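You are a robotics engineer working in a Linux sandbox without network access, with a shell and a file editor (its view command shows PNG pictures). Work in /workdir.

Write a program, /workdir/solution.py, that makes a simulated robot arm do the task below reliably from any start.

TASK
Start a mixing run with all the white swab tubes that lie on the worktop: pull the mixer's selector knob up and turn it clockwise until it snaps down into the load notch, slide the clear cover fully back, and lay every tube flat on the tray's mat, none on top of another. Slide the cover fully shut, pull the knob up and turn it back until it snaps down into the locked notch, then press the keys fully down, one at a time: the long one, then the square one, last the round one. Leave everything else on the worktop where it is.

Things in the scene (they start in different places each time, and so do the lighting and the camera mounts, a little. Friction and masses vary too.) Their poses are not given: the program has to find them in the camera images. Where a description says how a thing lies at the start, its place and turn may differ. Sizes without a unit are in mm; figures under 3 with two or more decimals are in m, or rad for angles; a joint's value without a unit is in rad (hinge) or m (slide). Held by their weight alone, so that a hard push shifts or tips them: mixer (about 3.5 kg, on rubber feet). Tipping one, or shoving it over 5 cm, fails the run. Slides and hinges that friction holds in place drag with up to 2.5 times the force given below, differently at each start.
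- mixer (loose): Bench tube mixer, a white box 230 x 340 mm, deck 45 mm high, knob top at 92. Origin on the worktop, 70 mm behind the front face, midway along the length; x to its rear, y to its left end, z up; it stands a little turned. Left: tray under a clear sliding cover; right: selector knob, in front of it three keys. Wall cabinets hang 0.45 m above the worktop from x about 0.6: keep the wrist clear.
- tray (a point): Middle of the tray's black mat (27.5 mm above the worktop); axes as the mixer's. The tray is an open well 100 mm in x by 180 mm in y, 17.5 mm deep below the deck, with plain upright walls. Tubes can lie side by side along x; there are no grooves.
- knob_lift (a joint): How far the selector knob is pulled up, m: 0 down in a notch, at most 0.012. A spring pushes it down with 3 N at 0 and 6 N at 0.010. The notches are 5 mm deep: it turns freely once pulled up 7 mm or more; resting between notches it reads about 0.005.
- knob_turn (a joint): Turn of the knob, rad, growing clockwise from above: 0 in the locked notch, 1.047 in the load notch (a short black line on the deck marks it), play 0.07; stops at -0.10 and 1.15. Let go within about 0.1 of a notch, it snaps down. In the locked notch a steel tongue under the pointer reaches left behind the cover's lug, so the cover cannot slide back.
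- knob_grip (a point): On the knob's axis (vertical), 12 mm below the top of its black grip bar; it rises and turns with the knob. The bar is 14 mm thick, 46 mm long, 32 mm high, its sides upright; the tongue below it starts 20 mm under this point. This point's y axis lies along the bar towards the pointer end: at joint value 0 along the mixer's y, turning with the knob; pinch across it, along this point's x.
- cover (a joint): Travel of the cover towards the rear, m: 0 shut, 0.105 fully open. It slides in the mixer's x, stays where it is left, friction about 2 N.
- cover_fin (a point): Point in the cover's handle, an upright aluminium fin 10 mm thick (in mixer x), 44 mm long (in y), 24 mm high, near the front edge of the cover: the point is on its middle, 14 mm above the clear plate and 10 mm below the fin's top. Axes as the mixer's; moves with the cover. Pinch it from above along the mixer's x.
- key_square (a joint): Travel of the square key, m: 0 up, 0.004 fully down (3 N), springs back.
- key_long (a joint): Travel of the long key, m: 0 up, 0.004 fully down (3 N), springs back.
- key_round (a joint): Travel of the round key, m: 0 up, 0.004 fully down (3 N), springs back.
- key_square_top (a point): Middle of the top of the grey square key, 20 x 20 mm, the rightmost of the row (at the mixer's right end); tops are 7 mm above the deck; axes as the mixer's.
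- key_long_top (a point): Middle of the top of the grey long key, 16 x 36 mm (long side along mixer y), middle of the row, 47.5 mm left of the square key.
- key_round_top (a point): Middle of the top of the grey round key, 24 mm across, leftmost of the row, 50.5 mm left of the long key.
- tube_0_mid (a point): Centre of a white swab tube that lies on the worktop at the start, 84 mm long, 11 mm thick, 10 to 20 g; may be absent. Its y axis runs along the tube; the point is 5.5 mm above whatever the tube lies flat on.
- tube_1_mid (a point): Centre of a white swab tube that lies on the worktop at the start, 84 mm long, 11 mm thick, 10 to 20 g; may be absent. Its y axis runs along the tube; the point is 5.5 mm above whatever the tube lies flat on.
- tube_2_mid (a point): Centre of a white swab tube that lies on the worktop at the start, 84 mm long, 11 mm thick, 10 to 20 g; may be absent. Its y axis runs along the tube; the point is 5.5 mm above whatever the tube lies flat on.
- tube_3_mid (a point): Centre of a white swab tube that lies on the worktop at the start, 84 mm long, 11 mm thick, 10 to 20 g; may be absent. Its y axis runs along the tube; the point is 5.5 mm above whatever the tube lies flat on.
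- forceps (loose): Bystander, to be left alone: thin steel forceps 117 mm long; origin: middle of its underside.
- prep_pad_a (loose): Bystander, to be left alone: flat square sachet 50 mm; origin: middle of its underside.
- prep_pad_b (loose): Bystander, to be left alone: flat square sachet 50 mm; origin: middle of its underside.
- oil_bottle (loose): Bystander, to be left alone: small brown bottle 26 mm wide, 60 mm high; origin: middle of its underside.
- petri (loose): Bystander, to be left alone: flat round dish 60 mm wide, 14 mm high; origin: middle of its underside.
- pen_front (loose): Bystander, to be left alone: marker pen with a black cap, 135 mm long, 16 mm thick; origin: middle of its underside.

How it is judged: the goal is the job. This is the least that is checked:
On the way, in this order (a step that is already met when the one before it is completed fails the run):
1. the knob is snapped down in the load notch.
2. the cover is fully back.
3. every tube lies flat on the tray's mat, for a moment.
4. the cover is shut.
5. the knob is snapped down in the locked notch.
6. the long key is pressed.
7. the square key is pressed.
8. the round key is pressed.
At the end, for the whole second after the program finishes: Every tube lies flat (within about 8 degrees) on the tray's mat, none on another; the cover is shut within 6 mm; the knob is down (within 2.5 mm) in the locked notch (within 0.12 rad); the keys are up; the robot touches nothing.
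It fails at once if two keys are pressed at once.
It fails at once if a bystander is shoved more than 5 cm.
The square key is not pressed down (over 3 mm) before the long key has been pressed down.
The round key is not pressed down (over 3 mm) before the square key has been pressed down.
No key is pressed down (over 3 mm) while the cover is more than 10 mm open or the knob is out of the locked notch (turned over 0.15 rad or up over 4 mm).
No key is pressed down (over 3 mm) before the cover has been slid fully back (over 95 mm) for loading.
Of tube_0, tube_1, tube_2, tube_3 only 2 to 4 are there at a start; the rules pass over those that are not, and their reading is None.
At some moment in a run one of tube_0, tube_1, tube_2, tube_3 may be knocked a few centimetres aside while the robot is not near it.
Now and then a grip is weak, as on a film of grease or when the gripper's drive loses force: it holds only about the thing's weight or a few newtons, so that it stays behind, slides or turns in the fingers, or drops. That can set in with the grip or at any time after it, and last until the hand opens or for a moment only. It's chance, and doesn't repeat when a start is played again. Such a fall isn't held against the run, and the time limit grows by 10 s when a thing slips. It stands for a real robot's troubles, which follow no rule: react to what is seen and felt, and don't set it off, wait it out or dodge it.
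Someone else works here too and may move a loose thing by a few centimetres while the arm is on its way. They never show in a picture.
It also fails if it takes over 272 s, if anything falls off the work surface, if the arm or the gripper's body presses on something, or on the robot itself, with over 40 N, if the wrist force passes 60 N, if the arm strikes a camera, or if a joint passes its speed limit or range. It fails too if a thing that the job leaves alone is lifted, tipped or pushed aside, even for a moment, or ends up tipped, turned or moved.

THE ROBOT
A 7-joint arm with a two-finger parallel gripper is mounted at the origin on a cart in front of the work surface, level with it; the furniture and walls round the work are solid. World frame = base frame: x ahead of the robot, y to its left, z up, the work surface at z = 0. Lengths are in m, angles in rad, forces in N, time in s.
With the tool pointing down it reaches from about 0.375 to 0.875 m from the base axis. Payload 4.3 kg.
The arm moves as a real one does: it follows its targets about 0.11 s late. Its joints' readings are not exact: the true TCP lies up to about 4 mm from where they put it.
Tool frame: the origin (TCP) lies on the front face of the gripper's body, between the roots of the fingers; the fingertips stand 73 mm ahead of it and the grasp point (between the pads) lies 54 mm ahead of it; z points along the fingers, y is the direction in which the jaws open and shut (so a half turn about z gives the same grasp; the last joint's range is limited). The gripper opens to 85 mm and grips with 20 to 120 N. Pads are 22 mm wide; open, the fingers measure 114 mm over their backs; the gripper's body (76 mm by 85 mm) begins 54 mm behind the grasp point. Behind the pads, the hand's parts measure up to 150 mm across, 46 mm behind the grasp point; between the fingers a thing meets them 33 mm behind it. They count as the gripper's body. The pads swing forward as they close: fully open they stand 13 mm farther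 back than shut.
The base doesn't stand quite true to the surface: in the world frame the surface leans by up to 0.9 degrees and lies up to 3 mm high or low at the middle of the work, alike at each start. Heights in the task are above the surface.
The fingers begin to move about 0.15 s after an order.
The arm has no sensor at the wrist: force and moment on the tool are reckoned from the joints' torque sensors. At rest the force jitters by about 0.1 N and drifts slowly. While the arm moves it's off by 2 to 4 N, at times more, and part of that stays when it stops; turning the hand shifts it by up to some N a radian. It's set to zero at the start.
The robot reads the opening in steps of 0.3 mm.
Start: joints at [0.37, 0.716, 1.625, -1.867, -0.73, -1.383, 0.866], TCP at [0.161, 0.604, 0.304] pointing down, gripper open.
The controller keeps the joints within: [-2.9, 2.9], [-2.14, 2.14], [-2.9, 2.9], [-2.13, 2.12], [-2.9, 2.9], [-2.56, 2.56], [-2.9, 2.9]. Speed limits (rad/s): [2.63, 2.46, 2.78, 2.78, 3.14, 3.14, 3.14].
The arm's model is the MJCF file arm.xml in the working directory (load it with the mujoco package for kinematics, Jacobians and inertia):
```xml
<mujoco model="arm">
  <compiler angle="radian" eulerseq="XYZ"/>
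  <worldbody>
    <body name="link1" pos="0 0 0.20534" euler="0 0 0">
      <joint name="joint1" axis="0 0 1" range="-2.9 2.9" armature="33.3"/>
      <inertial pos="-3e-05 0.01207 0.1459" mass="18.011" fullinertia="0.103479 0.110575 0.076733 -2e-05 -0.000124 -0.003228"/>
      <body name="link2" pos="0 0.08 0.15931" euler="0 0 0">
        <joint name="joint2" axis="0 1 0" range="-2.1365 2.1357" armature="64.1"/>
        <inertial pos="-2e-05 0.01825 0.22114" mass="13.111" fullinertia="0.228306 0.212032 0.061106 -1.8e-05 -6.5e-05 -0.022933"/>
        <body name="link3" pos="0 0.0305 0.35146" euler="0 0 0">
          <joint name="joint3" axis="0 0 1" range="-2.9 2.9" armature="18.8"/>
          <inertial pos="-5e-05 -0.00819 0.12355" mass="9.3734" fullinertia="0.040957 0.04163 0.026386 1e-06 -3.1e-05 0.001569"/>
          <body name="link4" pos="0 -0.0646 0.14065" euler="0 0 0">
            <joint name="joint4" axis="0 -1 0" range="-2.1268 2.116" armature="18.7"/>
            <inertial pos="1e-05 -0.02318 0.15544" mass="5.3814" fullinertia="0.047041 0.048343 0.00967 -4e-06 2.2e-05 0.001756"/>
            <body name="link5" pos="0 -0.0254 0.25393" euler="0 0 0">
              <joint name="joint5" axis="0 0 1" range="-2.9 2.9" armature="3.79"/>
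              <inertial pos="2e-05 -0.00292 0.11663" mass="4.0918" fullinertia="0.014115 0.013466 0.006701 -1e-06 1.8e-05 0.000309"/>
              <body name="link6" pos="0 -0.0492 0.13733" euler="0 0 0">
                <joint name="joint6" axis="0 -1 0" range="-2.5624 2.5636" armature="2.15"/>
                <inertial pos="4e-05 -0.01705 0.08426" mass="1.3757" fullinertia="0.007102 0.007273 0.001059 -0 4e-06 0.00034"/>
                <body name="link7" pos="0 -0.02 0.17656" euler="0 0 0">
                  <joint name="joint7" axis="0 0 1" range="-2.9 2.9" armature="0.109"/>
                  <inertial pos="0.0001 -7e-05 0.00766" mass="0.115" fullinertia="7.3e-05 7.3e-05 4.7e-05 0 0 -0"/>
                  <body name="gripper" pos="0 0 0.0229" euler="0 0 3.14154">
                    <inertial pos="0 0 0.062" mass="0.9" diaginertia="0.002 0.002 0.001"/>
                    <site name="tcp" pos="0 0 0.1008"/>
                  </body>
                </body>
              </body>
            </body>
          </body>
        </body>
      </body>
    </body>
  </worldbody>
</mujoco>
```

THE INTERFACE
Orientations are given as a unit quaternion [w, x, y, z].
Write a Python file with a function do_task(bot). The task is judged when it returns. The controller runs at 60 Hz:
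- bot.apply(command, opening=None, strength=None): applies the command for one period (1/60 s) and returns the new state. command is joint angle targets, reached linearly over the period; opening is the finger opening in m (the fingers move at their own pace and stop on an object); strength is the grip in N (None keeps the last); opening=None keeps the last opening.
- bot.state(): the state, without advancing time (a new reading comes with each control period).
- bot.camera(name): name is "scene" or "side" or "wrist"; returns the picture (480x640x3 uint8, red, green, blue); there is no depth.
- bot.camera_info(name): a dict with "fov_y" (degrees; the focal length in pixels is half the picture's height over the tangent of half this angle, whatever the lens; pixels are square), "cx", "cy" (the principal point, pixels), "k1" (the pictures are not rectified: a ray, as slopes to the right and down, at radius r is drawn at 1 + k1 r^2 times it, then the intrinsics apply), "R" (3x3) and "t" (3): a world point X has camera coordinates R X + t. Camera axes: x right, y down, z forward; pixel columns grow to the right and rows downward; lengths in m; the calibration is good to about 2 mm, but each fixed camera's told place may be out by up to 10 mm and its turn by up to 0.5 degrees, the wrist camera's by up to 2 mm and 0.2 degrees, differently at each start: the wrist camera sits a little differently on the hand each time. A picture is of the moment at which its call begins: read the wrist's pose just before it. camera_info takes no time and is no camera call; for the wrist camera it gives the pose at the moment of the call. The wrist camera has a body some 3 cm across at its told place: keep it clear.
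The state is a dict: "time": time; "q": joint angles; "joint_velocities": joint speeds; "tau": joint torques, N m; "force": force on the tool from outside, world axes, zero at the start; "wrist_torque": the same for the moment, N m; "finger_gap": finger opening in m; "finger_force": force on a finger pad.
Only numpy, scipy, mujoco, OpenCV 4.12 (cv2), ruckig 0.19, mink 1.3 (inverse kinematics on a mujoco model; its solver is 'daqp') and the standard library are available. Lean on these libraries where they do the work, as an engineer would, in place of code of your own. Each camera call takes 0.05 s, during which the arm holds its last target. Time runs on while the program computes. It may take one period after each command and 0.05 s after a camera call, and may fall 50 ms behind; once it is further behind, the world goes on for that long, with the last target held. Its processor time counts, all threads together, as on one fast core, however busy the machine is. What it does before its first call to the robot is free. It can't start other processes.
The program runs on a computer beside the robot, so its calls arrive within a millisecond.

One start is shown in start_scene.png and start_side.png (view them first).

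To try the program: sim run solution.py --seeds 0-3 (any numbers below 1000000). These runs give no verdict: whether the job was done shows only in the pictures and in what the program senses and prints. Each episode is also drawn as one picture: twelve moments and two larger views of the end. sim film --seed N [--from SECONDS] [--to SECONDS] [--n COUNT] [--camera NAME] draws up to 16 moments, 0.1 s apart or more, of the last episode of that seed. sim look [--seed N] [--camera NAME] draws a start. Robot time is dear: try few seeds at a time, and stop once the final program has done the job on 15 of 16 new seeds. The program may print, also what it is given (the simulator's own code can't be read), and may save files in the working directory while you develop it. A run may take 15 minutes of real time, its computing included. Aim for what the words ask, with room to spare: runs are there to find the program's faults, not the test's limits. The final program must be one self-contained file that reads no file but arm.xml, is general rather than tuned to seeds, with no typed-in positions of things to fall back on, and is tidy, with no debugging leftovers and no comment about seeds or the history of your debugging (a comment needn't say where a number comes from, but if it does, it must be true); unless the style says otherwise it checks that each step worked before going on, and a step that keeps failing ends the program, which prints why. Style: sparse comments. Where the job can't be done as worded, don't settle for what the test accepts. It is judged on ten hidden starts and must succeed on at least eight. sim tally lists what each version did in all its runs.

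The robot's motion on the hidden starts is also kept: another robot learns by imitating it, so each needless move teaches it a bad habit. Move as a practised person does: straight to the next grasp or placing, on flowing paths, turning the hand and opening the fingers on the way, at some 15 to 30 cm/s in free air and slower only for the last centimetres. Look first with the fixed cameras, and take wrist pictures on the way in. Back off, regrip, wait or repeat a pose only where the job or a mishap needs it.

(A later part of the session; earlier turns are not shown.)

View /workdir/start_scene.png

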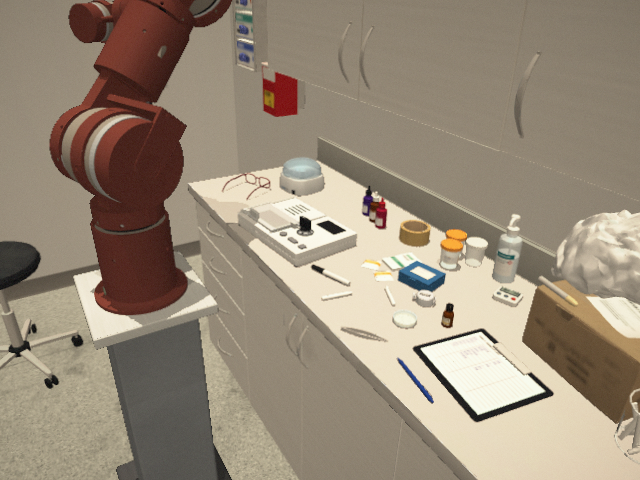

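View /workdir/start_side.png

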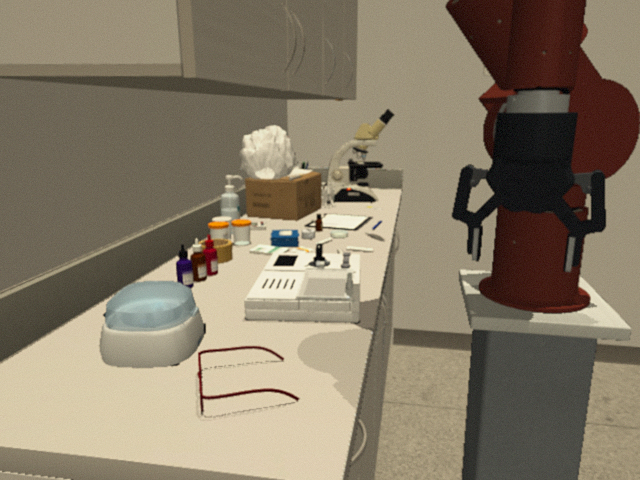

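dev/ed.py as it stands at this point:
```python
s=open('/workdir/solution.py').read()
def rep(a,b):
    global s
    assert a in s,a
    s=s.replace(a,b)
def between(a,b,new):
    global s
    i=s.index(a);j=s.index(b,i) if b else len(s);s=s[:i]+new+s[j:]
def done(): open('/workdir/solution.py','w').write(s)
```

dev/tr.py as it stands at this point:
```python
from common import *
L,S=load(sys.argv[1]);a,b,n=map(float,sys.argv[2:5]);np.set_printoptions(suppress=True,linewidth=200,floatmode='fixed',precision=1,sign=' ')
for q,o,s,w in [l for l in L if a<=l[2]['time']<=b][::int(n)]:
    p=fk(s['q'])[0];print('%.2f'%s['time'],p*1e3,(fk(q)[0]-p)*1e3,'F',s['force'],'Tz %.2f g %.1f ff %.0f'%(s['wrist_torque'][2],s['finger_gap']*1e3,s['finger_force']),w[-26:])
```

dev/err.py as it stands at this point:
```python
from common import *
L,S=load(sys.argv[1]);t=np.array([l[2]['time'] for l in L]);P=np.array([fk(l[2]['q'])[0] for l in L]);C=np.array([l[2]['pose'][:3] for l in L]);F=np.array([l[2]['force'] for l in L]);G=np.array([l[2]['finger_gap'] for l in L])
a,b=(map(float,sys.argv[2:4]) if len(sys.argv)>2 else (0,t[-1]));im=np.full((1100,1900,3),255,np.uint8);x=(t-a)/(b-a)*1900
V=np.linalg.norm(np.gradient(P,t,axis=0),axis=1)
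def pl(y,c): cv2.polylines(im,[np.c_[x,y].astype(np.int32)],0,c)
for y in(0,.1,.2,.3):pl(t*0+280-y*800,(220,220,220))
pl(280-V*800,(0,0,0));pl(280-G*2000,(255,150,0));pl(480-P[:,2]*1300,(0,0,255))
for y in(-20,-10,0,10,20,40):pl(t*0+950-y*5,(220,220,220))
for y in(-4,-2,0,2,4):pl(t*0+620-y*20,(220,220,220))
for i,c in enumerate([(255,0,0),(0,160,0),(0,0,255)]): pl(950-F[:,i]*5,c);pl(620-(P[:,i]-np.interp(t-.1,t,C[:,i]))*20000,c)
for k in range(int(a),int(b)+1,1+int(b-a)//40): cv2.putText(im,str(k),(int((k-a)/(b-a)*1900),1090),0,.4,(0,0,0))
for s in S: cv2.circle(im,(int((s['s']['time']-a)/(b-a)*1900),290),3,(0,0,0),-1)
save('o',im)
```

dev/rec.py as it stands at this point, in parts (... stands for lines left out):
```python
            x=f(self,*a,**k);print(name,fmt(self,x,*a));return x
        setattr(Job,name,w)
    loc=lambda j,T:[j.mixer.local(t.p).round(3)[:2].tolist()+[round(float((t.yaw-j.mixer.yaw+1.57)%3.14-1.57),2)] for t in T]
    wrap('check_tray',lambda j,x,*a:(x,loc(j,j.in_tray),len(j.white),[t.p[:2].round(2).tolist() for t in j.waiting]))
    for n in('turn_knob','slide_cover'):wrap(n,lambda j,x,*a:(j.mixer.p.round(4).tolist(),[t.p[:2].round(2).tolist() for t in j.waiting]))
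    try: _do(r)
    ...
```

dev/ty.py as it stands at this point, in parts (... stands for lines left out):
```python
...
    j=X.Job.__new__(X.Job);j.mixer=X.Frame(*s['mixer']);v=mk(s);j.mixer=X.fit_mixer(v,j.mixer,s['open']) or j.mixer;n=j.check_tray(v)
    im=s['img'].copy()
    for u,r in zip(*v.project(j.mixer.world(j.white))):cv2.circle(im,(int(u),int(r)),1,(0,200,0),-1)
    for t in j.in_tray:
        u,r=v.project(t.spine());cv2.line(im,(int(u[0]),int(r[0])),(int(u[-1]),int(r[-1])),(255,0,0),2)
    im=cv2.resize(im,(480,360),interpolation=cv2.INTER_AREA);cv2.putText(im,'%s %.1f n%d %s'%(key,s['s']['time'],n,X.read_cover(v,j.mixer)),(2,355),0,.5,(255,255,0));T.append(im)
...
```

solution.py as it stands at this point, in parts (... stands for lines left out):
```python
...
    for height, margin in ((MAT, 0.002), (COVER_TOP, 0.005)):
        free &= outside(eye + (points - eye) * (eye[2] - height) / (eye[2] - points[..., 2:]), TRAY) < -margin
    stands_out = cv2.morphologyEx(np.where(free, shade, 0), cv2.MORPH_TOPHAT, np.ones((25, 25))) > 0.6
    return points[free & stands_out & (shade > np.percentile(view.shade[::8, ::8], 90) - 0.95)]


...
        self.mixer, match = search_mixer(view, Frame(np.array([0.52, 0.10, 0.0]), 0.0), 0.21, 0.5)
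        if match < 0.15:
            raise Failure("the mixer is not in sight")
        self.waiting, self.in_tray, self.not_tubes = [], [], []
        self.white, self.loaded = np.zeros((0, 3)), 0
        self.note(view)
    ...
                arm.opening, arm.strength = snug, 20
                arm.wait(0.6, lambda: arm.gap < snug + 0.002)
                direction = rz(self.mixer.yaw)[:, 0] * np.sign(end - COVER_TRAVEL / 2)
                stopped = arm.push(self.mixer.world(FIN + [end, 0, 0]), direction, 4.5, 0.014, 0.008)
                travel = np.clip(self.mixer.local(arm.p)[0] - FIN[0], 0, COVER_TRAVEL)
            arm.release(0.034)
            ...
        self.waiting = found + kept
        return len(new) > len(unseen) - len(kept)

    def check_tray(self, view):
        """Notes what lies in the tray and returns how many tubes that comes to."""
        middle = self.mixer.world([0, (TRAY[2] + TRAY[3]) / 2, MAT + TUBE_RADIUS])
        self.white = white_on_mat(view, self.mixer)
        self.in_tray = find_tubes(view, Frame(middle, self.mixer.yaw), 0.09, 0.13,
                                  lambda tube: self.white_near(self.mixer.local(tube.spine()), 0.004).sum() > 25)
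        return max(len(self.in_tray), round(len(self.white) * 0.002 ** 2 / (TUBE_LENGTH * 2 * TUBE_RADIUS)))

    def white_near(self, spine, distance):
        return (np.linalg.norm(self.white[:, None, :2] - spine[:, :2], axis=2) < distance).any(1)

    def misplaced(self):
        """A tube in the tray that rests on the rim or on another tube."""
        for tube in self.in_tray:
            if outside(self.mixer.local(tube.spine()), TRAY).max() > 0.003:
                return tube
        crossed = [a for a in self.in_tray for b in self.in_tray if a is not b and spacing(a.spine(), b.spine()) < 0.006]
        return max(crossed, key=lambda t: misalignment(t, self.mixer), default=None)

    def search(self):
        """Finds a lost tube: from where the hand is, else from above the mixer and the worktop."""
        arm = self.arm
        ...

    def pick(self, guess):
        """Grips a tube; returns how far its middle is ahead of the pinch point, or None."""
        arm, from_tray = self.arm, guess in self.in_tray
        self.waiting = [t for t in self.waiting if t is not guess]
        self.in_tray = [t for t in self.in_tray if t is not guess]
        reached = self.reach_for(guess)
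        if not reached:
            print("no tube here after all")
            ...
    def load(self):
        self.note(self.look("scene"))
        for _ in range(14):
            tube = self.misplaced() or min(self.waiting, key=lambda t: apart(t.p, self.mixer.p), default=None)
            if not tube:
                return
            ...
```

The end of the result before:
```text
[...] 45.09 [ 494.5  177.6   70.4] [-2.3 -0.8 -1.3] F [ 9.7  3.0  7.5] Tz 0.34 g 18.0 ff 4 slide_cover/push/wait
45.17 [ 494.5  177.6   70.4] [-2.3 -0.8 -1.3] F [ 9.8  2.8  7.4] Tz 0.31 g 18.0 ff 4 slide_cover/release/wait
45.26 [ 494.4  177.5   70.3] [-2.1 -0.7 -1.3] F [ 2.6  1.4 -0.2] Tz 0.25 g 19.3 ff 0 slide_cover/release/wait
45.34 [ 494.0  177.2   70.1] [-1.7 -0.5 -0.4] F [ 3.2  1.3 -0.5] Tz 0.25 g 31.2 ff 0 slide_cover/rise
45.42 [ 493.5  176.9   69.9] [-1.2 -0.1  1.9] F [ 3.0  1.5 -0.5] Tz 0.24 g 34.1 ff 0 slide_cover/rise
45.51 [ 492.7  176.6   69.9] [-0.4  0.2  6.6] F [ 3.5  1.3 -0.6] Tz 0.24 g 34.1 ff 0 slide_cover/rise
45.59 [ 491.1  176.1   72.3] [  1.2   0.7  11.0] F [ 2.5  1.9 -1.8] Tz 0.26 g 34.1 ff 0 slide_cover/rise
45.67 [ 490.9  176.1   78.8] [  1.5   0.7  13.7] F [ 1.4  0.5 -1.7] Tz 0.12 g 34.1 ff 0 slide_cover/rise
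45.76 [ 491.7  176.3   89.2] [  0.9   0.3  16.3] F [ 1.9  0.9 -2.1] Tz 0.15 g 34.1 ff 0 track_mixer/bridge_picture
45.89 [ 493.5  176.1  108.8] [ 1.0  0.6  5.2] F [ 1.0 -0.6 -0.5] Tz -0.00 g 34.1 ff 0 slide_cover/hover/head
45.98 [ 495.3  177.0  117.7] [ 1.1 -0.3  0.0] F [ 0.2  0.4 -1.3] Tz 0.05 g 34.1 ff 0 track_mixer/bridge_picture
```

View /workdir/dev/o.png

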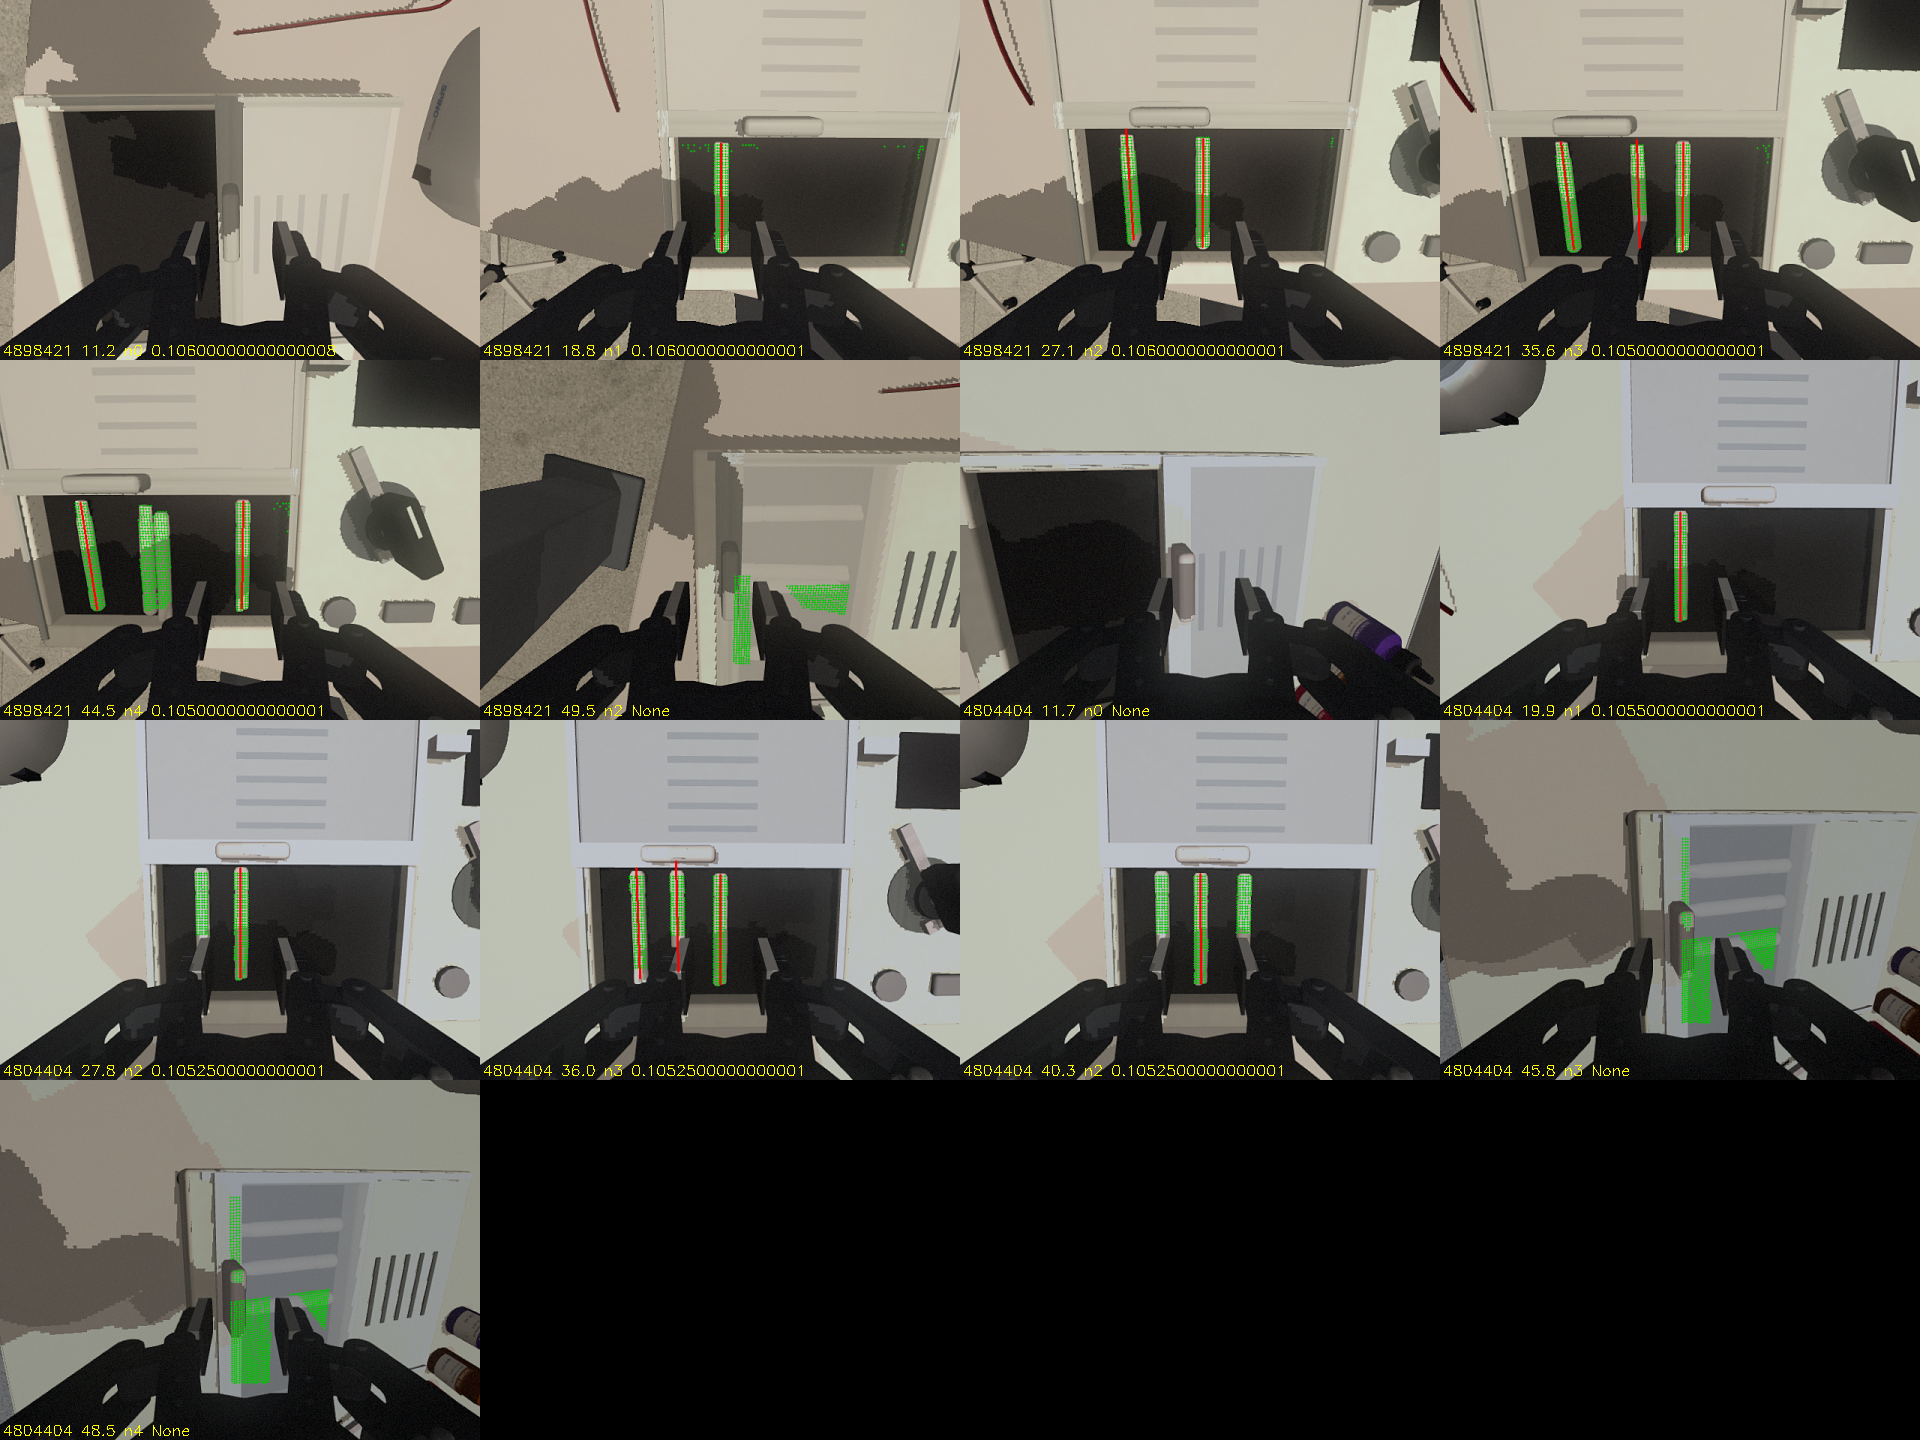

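```bash
cd /workdir/dev && python - <<'E'
from ed import *
rep("""    return points[free & stands_out & (shade > np.percentile(view.shade[::8, ::8], 90) - 0.95)]""",
"""    white = free & stands_out & (shade > np.percentile(view.shade[::8, ::8], 90) - 0.95)
    return points[cv2.morphologyEx(white.astype(np.uint8), cv2.MORPH_OPEN, np.ones((4, 4))) > 0]""")
between("    def check_tray(","    def search(",'''    def check_tray(self, view):
        """Notes the tubes that rest on the rim or on another, and returns how many the tray holds."""
        def over_rim(tube):
            in_view = view.sample(tube.spine()[None], view.shade)[1].all()
            return in_view and outside(self.mixer.local(tube.spine()), TRAY).max() > 0.003

        middle = self.mixer.world([0, (TRAY[2] + TRAY[3]) / 2, MAT + TUBE_RADIUS])
        self.white = white_on_mat(view, self.mixer)
        tubes = find_tubes(view, Frame(middle, self.mixer.yaw), 0.09, 0.13,
                           lambda tube: self.white_near(self.mixer.local(tube.spine()), 0.004).sum() > 25)
        crossed = [a for a in tubes for b in tubes if a is not b and spacing(a.spine(), b.spine()) < 0.006]
        crossed.sort(key=lambda tube: -misalignment(tube, self.mixer))
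        self.misplaced = next(iter([tube for tube in tubes if over_rim(tube)] + crossed), None)
        return max(len(tubes), round(len(self.white) * 0.002 ** 2 / (TUBE_LENGTH * 2 * TUBE_RADIUS)))

    def white_near(self, spine, distance):
        return (np.linalg.norm(self.white[:, None, :2] - spine[:, :2], axis=2) < distance).any(1)

''')
rep("self.waiting, self.in_tray, self.not_tubes = [], [], []","self.waiting, self.not_tubes, self.misplaced = [], [], None")
rep("guess in self.in_tray","guess is self.misplaced")
rep("        self.in_tray = [t for t in self.in_tray if t is not guess]\n","        self.misplaced = None\n")
rep("self.misplaced() or","self.misplaced or")
rep("direction, 4.5, 0.014, 0.008)","direction, 4.5, 0.016, 0.014)")
done()
E
sed -i 's/loc(j,j.in_tray)/loc(j,[j.misplaced] if j.misplaced else [])/' rec.py; sed -i 's/for t in j.in_tray:/for t in [j.misplaced]*(j.misplaced is not None):/' ty.py
python tr.py 4804404 53.5 64 4; python err.py 4804404
```

View /workdir/dev/o.png

```text
53.51 [ 589.2   12.4   91.1] [ 1.5 -0.8 10.8] F [ 1.7 -0.3 -0.7] Tz 0.03 g 39.9 ff 0 turn_knob/rise
53.58 [ 590.2   12.0   96.6] [ 0.6 -0.4 11.4] F [ 1.4 -0.3 -0.8] Tz 0.02 g 39.9 ff 0 turn_knob/rise
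53.64 [ 591.2   11.6  104.0] [ 0.3 -0.1 12.0] F [ 1.8 -0.0 -1.8] Tz 0.02 g 39.9 ff 0 track_mixer/bridge_picture
53.76 [ 592.3   11.2  117.3] [-1.6  0.1  3.8] F [ 1.6  0.8 -2.2] Tz 0.11 g 39.9 ff 0 press/hover/head
53.83 [ 592.6   11.1  122.7] [-2.9  1.1  1.0] F [ 1.1  1.2 -2.0] Tz 0.11 g 39.9 ff 0 press/hover/head
53.89 [ 591.9   11.2  125.7] [-4.6  0.1 -1.2] F [ 1.6  1.0 -1.4] Tz 0.09 g 34.1 ff 0 press/hover/head
53.96 [ 590.5   11.7  126.7] [-5.9 -2.2 -1.9] F [ 2.1  0.9 -2.1] Tz 0.09 g 24.2 ff 0 press/hover/head
54.02 [ 588.3   11.0  126.5] [-7.7 -3.6 -1.7] F [ 2.3  0.9 -2.0] Tz 0.10 g 14.2 ff 0 press/hover/head
54.09 [ 585.1    8.7  126.0] [-7.6 -3.7 -0.5] F [ 2.0  1.5 -1.4] Tz 0.15 g 4.2 ff 0 press/hover/head
54.16 [ 580.5    5.8  125.4] [-6.5 -3.7  1.2] F [ 2.0  2.0 -0.6] Tz 0.21 g 0.0 ff 0 press/hover/head
54.23 [ 574.5    2.9  124.8] [-6.5 -3.8  1.2] F [ 2.6  2.0 -0.7] Tz 0.21 g 0.0 ff 0 press/hover/head
54.29 [568.3  -0.1 124.7] [-7.2 -4.1  0.1] F [ 2.4  0.4 -1.4] Tz 0.10 g 0.0 ff 0 press/hover/head
54.36 [562.4  -3.1 125.1] [-7.9 -4.3 -0.8] F [ 2.3  0.5 -1.4] Tz 0.11 g 0.0 ff 0 press/hover/head
54.42 [556.2  -6.2 125.2] [-7.9 -4.2 -1.0] F [ 3.1  1.0 -1.2] Tz 0.19 g 0.0 ff 0 press/hover/head
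54.49 [550.0  -9.3 125.2] [-8.1 -4.1 -1.0] F [ 3.5  1.1 -0.8] Tz 0.21 g 0.0 ff 0 press/hover/head
54.56 [543.9 -12.2 125.0] [-7.2 -3.7 -2.0] F [ 3.1  0.9 -0.4] Tz 0.17 g 0.0 ff 0 press/hover/head
54.62 [538.3 -14.7 124.5] [-5.4 -2.9 -4.0] F [ 2.5  0.5  0.3] Tz 0.15 g 0.0 ff 0 press/hover/head
54.69 [534.1 -16.8 123.0] [-3.1 -2.0 -6.1] F [ 2.2  3.1  1.4] Tz 0.28 g 0.0 ff 0 press/hover/head
54.76 [531.3 -18.2 120.0] [-3.4 -1.5 -8.8] F [ 1.8  2.3  1.8] Tz 0.21 g 0.0 ff 0 press/hover/head
54.83 [528.4 -19.0 115.2] [ -2.0  -1.0 -10.2] F [ 1.3  0.9  2.2] Tz 0.13 g 0.0 ff 0 press/hover/head
54.89 [527.3 -19.2 109.1] [ -0.7  -1.3 -10.1] F [-0.5  1.5  1.5] Tz 0.08 g 0.0 ff 0 press/hover/head
55.01 [527.0 -19.2  96.8] [ 1.5 -0.5 -6.3] F [ 1.1  2.0  1.5] Tz 0.14 g 0.0 ff 0 press/push
55.08 [525.5 -19.3  90.4] [ 2.9 -0.7 -5.7] F [ 2.0  1.0  0.3] Tz 0.14 g 0.0 ff 0 press/push
55.14 [525.2 -19.4  85.0] [ 2.4 -0.3 -4.5] F [ 1.6  2.1  0.6] Tz 0.18 g 0.0 ff 0 press/push
55.21 [526.0 -19.7  80.6] [ 1.5 -0.4 -4.6] F [ 1.4  1.8  1.1] Tz 0.15 g 0.0 ff 0 press/push
55.27 [526.4 -20.0  76.8] [ 0.2 -0.5 -5.1] F [ 2.1  1.4  1.1] Tz 0.18 g 0.0 ff 0 press/push
55.34 [526.4 -20.2  73.1] [-0.3 -0.4 -5.3] F [ 0.9  0.6  0.4] Tz 0.11 g 0.0 ff 0 press/push
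55.41 [527.0 -20.1  69.6] [-0.7 -0.4 -4.5] F [ 0.8  1.0  0.4] Tz 0.08 g 0.0 ff 0 press/push
55.48 [528.1 -19.9  66.4] [-0.8 -0.5 -3.4] F [ 1.5  0.7  0.3] Tz 0.10 g 0.0 ff 0 press/push
55.54 [528.8 -19.7  63.7] [-1.8 -0.2 -2.2] F [ 1.2  0.4  0.3] Tz 0.05 g 0.0 ff 0 press/push
55.61 [528.5 -19.7  61.6] [-1.5 -0.2 -0.6] F [ 2.4  0.7  2.1] Tz 0.08 g -0.0 ff 0 press/push
55.67 [527.9 -19.7  60.6] [-0.9 -0.2  0.0] F [ 3.0  0.3  1.9] Tz 0.09 g -0.0 ff 1 press/push
55.74 [527.9 -19.7  60.5] [-0.9 -0.2 -0.2] F [ 3.2 -0.2  2.2] Tz 0.08 g -0.0 ff 1 press/push
55.81 [527.9 -19.7  60.5] [-0.8 -0.2 -0.6] F [ 3.3 -0.3  2.2] Tz 0.09 g -0.0 ff 1 press/push
55.88 [527.9 -19.7  60.5] [-0.8 -0.3 -0.9] F [ 3.0 -0.5  2.3] Tz 0.08 g -0.0 ff 1 press/push
55.94 [527.8 -19.7  60.5] [-0.8 -0.3 -1.2] F [ 3.4 -0.4  2.3] Tz 0.08 g -0.0 ff 1 press/push
56.01 [527.4 -19.7  60.3] [-0.3 -0.3 -1.3] F [ 3.1 -0.2  1.9] Tz 0.07 g -0.0 ff 1 press/push
56.08 [527.2 -19.6  59.8] [-0.2 -0.3 -1.2] F [ 3.4  0.0  2.5] Tz 0.09 g -0.0 ff 1 press/push
56.14 [527.3 -19.7  59.3] [-0.3 -0.3 -1.1] F [ 2.6  0.4  2.9] Tz 0.12 g -0.0 ff 1 press/push
56.21 [527.3 -19.8  58.8] [-0.2 -0.2 -0.8] F [ 3.0  2.5  2.5] Tz 0.10 g -0.0 ff 1 press/push
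56.27 [527.3 -19.8  58.2] [-0.2 -0.2 -0.6] F [ 3.1  2.1  3.1] Tz 0.10 g -0.0 ff 1 press/push
56.34 [527.2 -19.8  57.8] [-0.2 -0.2 -0.5] F [ 3.7  2.2  3.9] Tz 0.11 g -0.0 ff 2 press/push
56.41 [527.3 -19.8  57.5] [-0.0  0.0  0.5] F [  2.7   3.0  10.3] Tz 0.10 g -0.0 ff 5 press/rise
56.48 [527.2 -19.8  57.4] [-0.0  0.0  1.9] F [  3.0   3.1  11.1] Tz 0.13 g -0.0 ff 5 press/rise
56.54 [527.1 -19.8  57.5] [ 0.1  0.0  4.4] F [ 5.0  2.9  9.7] Tz 0.12 g -0.0 ff 5 press/rise
56.61 [527.4 -19.8  58.3] [-0.2 -0.0  6.5] F [ 1.1  1.7  1.8] Tz 0.10 g -0.0 ff 1 press/rise
56.67 [528.6 -19.7  60.9] [-1.4 -0.1  8.2] F [ 0.4 -1.0 -1.0] Tz 0.03 g 0.0 ff 1 press/rise
56.74 [528.9 -19.7  65.0] [-1.7 -0.1  8.7] F [ 3.1 -1.0 -2.7] Tz 0.08 g 0.0 ff 0 press/rise
56.81 [527.6 -19.8  70.2] [-0.7 -2.2  7.7] F [ 1.4 -0.4 -1.7] Tz 0.04 g 0.0 ff 0 press/hover/head
56.88 [526.5 -20.6  75.8] [ 0.6 -2.7  4.9] F [ 1.7 -0.1 -2.6] Tz 0.08 g 0.0 ff 0 press/hover/head
56.94 [526.1 -22.5  80.8] [ 0.7 -3.8  2.3] F [ 1.8  0.4 -2.1] Tz 0.13 g 0.0 ff 0 press/hover/head
57.01 [526.7 -25.5  84.6] [ 1.5 -4.9 -0.1] F [ 1.9  1.4 -1.0] Tz 0.17 g 0.0 ff 0 press/hover/head
57.08 [527.9 -29.5  86.6] [ 1.1 -7.0 -1.7] F [ 1.0  2.2  0.2] Tz 0.15 g 0.0 ff 0 press/hover/head
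57.14 [529.5 -34.5  86.9] [-0.3 -9.1 -2.0] F [ 1.7  2.8  0.8] Tz 0.20 g 0.0 ff 0 press/hover/head
57.21 [530.5 -40.7  86.2] [-0.9 -9.9 -1.3] F [ 1.5  1.6  0.8] Tz 0.14 g 0.0 ff 0 press/hover/head
57.33 [529.4 -53.5  84.1] [ 0.4 -6.8 -0.8] F [ 2.2  1.0  0.2] Tz 0.19 g 0.0 ff 0 press/push
57.39 [528.7 -59.7  83.1] [ 1.3 -4.3 -2.1] F [ 2.1  1.2 -0.8] Tz 0.18 g 0.0 ff 0 press/push
57.46 [529.2 -64.4  82.6] [ 3.8 -1.9 -2.5] F [ 1.6  1.6 -1.5] Tz 0.21 g 0.0 ff 0 press/push
57.52 [529.9 -67.5  81.6] [ 2.6  0.1 -4.7] F [ 1.7  1.6 -0.4] Tz 0.16 g 0.0 ff 0 press/push
57.59 [529.0 -68.7  79.0] [ 2.2  1.6 -6.3] F [ 1.8  0.7  0.3] Tz 0.16 g 0.0 ff 0 press/push
57.66 [528.7 -68.7  75.2] [ 1.9  1.9 -6.5] F [ 1.8  0.8  1.0] Tz 0.15 g 0.0 ff 0 press/push
57.73 [529.5 -68.7  70.7] [ 1.1  2.0 -5.0] F [ 1.7  1.0  1.5] Tz 0.16 g 0.0 ff 0 press/push
57.79 [530.4 -68.4  66.2] [ 0.5  1.6 -2.9] F [ 2.4  0.7  2.1] Tz 0.13 g 0.0 ff 0 press/push
57.86 [530.6 -68.0  62.6] [-0.1  0.5 -1.2] F [ 3.0  0.8  2.0] Tz 0.17 g 0.0 ff 0 press/push
57.92 [530.5 -67.8  60.2] [ 0.0  0.3  0.7] F [ 3.4 -1.5  3.4] Tz 0.11 g -0.0 ff 1 press/push
57.99 [530.1 -67.8  59.3] [ 0.4  0.3  1.3] F [ 4.9  0.2  3.8] Tz 0.16 g -0.0 ff 1 press/push
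58.06 [530.1 -67.7  59.3] [ 0.4  0.2  0.9] F [ 4.2 -0.9  4.3] Tz 0.13 g -0.0 ff 1 press/push
58.12 [530.1 -67.6  59.3] [ 0.4  0.1  0.6] F [ 3.3 -1.7  4.3] Tz 0.11 g -0.0 ff 1 press/push
58.19 [530.1 -67.5  59.3] [ 0.4  0.0  0.2] F [ 2.8 -2.0  3.9] Tz 0.10 g -0.0 ff 1 press/push
58.26 [530.2 -67.4  59.3] [ 0.4 -0.0 -0.1] F [ 2.5 -1.9  4.0] Tz 0.10 g -0.0 ff 1 press/push
58.33 [530.2 -67.4  59.4] [ 0.3 -0.1 -0.4] F [ 1.9 -2.2  4.0] Tz 0.08 g -0.0 ff 1 press/push
58.39 [530.4 -67.4  59.5] [ 0.1 -0.1 -0.9] F [-0.3 -1.1  3.6] Tz 0.07 g 0.0 ff 1 press/push
58.46 [530.6 -67.3  59.6] [-0.1 -0.1 -1.4] F [-0.5 -0.1  3.4] Tz 0.10 g 0.0 ff 1 press/push
58.52 [531.0 -67.3  59.7] [-0.5 -0.1 -1.8] F [-0.5  0.1  3.3] Tz 0.09 g 0.0 ff 1 press/push
58.59 [531.2 -67.3  59.3] [-0.7 -0.2 -1.7] F [-0.6  0.1  3.6] Tz 0.10 g 0.0 ff 1 press/push
58.66 [531.1 -67.3  58.7] [-0.6 -0.2 -1.4] F [ 0.9 -0.0  4.0] Tz 0.10 g 0.0 ff 1 press/push
58.73 [531.1 -67.3  57.9] [-0.5 -0.2 -1.0] F [ 1.6  0.8  7.4] Tz 0.15 g -0.0 ff 3 press/push
58.79 [531.1 -67.4  57.4] [-0.0  0.1  1.0] F [-0.4  3.6 18.9] Tz 0.19 g -0.0 ff 8 press/rise
58.86 [531.2 -67.5  57.4] [-0.1  0.2  2.5] F [-2.5  7.3 19.3] Tz 0.24 g 0.0 ff 8 press/rise
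58.92 [531.4 -67.4  57.7] [-0.3  0.1  4.9] F [-4.7  2.8 12.2] Tz 0.18 g 0.0 ff 5 press/rise
58.99 [532.2 -67.3  59.2] [-1.1 -0.0  6.7] F [-1.5  1.5  3.4] Tz 0.10 g 0.0 ff 1 press/rise
59.06 [533.3 -67.3  62.3] [-2.2  0.0  8.0] F [ 0.3  1.2 -0.0] Tz 0.08 g 0.0 ff 0 press/rise
59.12 [533.0 -67.2  66.7] [-1.8  1.6  8.3] F [ 1.8  1.2 -0.7] Tz 0.13 g 0.0 ff 0 press/hover/head
59.19 [532.4 -67.1  71.9] [-1.6  2.3  7.0] F [ 1.0  2.3 -0.5] Tz 0.16 g 0.0 ff 0 press/hover/head
59.26 [531.4 -66.3  77.3] [-2.2  2.9  4.3] F [ 2.5  1.2  0.6] Tz 0.20 g 0.0 ff 0 press/hover/head
59.33 [530.9 -64.1  81.8] [ 0.1  5.4  2.5] F [ 1.6 -0.7  0.0] Tz 0.09 g 0.0 ff 0 press/hover/head
59.39 [532.1 -60.2  85.1] [-0.0  8.3  0.6] F [ 2.2 -1.2  0.4] Tz 0.05 g 0.0 ff 0 press/hover/head
59.46 [531.0 -54.5  86.1] [-1.1 11.7 -2.0] F [ 2.3 -0.8 -0.1] Tz 0.08 g 0.0 ff 0 press/hover/head
59.52 [529.0 -47.1  85.9] [-0.1 15.1 -2.2] F [ 3.0 -0.8  0.1] Tz 0.13 g 0.0 ff 0 press/hover/head
59.59 [527.8 -37.5  85.2] [ 0.1 17.3 -1.5] F [ 1.2 -1.0 -0.9] Tz 0.02 g 0.0 ff 0 press/hover/head
59.66 [526.9 -26.1  84.5] [ 0.1 17.8 -0.8] F [ 2.4 -0.6 -0.3] Tz 0.12 g 0.0 ff 0 press/hover/head
59.73 [525.8 -13.6  84.0] [ 0.1 16.5 -0.1] F [ 1.9 -0.9 -0.3] Tz 0.05 g 0.0 ff 0 press/hover/head
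59.79 [524.9  -1.2  83.9] [  0.2  13.6   0.3] F [ 2.6 -1.5  0.1] Tz 0.04 g 0.0 ff 0 press/hover/head
59.91 [ 523.4   17.4   84.4] [ 0.2  6.6 -0.8] F [ 1.5 -1.3 -0.7] Tz 0.00 g 0.0 ff 0 press/push
59.98 [ 522.9   24.4   84.5] [ 0.6  3.2 -2.9] F [ 1.3 -0.2 -0.3] Tz 0.04 g 0.0 ff 0 press/push
60.04 [ 522.9   28.8   83.7] [ 0.7  1.0 -4.3] F [ 1.7  0.7  0.6] Tz 0.10 g 0.0 ff 0 press/push
60.11 [ 523.0   30.8   81.7] [ 0.5 -0.0 -5.8] F [ 1.7  0.2  1.1] Tz 0.10 g 0.0 ff 0 press/push
60.17 [ 522.8   30.9   78.5] [ 0.2 -1.4 -6.7] F [ 1.8  0.5  1.5] Tz 0.13 g 0.0 ff 0 press/push
60.24 [ 522.5   30.8   74.1] [-0.2 -1.6 -6.1] F [ 1.3  0.7  2.2] Tz 0.08 g 0.0 ff 0 press/push
60.31 [ 522.4   30.7   69.4] [-0.0 -1.2 -4.2] F [ 1.0  1.1  1.8] Tz 0.09 g 0.0 ff 0 press/push
60.38 [ 522.0   30.3   65.2] [ 1.3 -0.4 -2.1] F [ 0.8  0.4  1.9] Tz 0.07 g 0.0 ff 0 press/push
60.44 [ 522.1   30.2   62.1] [ 0.6  0.5 -0.6] F [ 0.5  0.4  2.1] Tz 0.02 g 0.0 ff 0 press/push
60.51 [ 522.0   30.2   60.3] [ 0.8  0.4  0.8] F [ 1.9  0.5  3.2] Tz 0.04 g -0.0 ff 1 press/push
60.58 [ 521.8   30.2   59.9] [ 1.0  0.5  0.9] F [ 2.2  0.8  3.9] Tz 0.05 g -0.0 ff 1 press/push
60.64 [ 521.7   30.2   59.9] [ 1.0  0.4  0.6] F [ 2.4  0.3  4.2] Tz 0.04 g -0.0 ff 1 press/push
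60.71 [ 521.7   30.2   59.9] [ 1.0  0.4  0.2] F [ 2.2 -0.2  3.9] Tz 0.05 g -0.0 ff 1 press/push
60.77 [ 521.7   30.3   59.9] [ 1.1  0.3 -0.1] F [ 2.2 -0.5  3.8] Tz 0.05 g -0.0 ff 1 press/push
60.84 [ 521.7   30.3   59.9] [ 1.1  0.3 -0.4] F [ 2.0 -0.6  4.0] Tz 0.05 g -0.0 ff 1 press/push
60.91 [ 521.7   30.4   59.9] [ 1.0  0.3 -0.8] F [ 1.1 -1.2  3.9] Tz 0.04 g -0.0 ff 1 press/push
60.98 [ 522.1   30.5   60.0] [ 0.7  0.1 -1.2] F [-1.5 -0.3  3.7] Tz 0.00 g 0.0 ff 1 press/push
61.04 [ 522.5   30.6   60.0] [ 0.2  0.0 -1.6] F [-1.6 -0.3  3.1] Tz 0.01 g 0.0 ff 1 press/push
61.11 [ 522.8   30.7   59.7] [-0.0 -0.1 -1.6] F [-2.0 -0.5  3.1] Tz -0.02 g 0.0 ff 1 press/push
61.17 [ 522.8   30.7   59.1] [-0.1 -0.1 -1.3] F [-1.9 -0.3  3.4] Tz 0.00 g 0.0 ff 1 press/push
61.24 [ 522.7   30.7   58.4] [ 0.0 -0.1 -1.0] F [-0.8 -0.2  3.9] Tz 0.02 g 0.0 ff 1 press/push
61.31 [ 522.7   30.7   57.8] [ 0.1 -0.1 -0.7] F [-0.1 -0.3  4.3] Tz 0.03 g -0.0 ff 1 press/push
61.38 [ 522.7   30.8   57.3] [-0.0  0.0  0.3] F [-2.0 -1.3 10.6] Tz 0.01 g 0.0 ff 5 press/rise
61.44 [ 522.8   30.8   57.1] [-0.1 -0.0  1.6] F [-4.8 -2.0 15.4] Tz -0.02 g 0.0 ff 7 press/rise
61.51 [ 522.8   30.8   57.1] [-0.1 -0.0  3.8] F [-4.8 -2.4 15.4] Tz -0.01 g 0.0 ff 7 press/rise
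61.58 [ 523.1   30.8   57.7] [-0.4 -0.1  6.1] F [-2.9 -0.8  3.4] Tz -0.02 g 0.0 ff 1 press/rise
61.64 [ 524.3   31.1   59.7] [-1.6 -0.3  8.1] F [-1.6  0.1  2.1] Tz 0.01 g 0.0 ff 1 press/rise
61.71 [ 525.5   31.3   63.6] [-2.8 -0.5  8.9] F [ 1.0  0.3 -0.7] Tz 0.05 g 0.0 ff 0 press/rise
61.77 [ 525.6   31.0   68.7] [-4.0 -0.4  8.8] F [ 1.5  0.3 -1.8] Tz 0.06 g 0.0 ff 0 rise
61.84 [ 524.4   30.1   74.6] [-2.7  0.6  7.7] F [ 1.5 -0.3 -2.4] Tz 0.06 g 0.0 ff 0 rise
61.91 [ 524.0   29.3   80.7] [-1.9  1.4  7.4] F [ 1.5  0.8 -1.8] Tz 0.14 g 0.0 ff 0 rise
61.98 [ 524.2   29.2   86.8] [-1.8  1.5  6.8] F [ 2.5  0.7 -1.8] Tz 0.16 g 0.0 ff 0 rise
62.04 [ 524.0   29.6   92.5] [-1.5  1.2  7.1] F [ 1.5  2.0 -1.4] Tz 0.17 g 0.0 ff 0 rise
62.11 [ 524.1   30.0   98.2] [-1.6  0.7  7.7] F [ 0.8  2.0 -1.5] Tz 0.13 g 0.0 ff 0 rise
62.17 [ 524.2   30.4  103.9] [-0.8  0.5  8.6] F [ 1.4  0.2 -1.4] Tz 0.08 g 0.0 ff 0 rise
62.24 [ 524.0   30.7  109.8] [ 0.8  0.4  8.5] F [ 1.5 -0.0 -1.0] Tz 0.07 g 0.0 ff 0 rise
62.31 [ 523.6   30.8  115.7] [ 1.3  0.3  6.5] F [ 1.1  0.1 -0.7] Tz 0.07 g 0.0 ff 0 rise
62.38 [ 523.2   30.9  120.6] [ 1.2  0.2  4.2] F [ 0.8  0.5 -1.1] Tz 0.05 g 0.0 ff 0 rise
62.44 [ 522.7   30.9  124.0] [ 1.1  0.1  2.0] F [ 0.7  0.1 -1.1] Tz 0.06 g 0.0 ff 0 rise
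```

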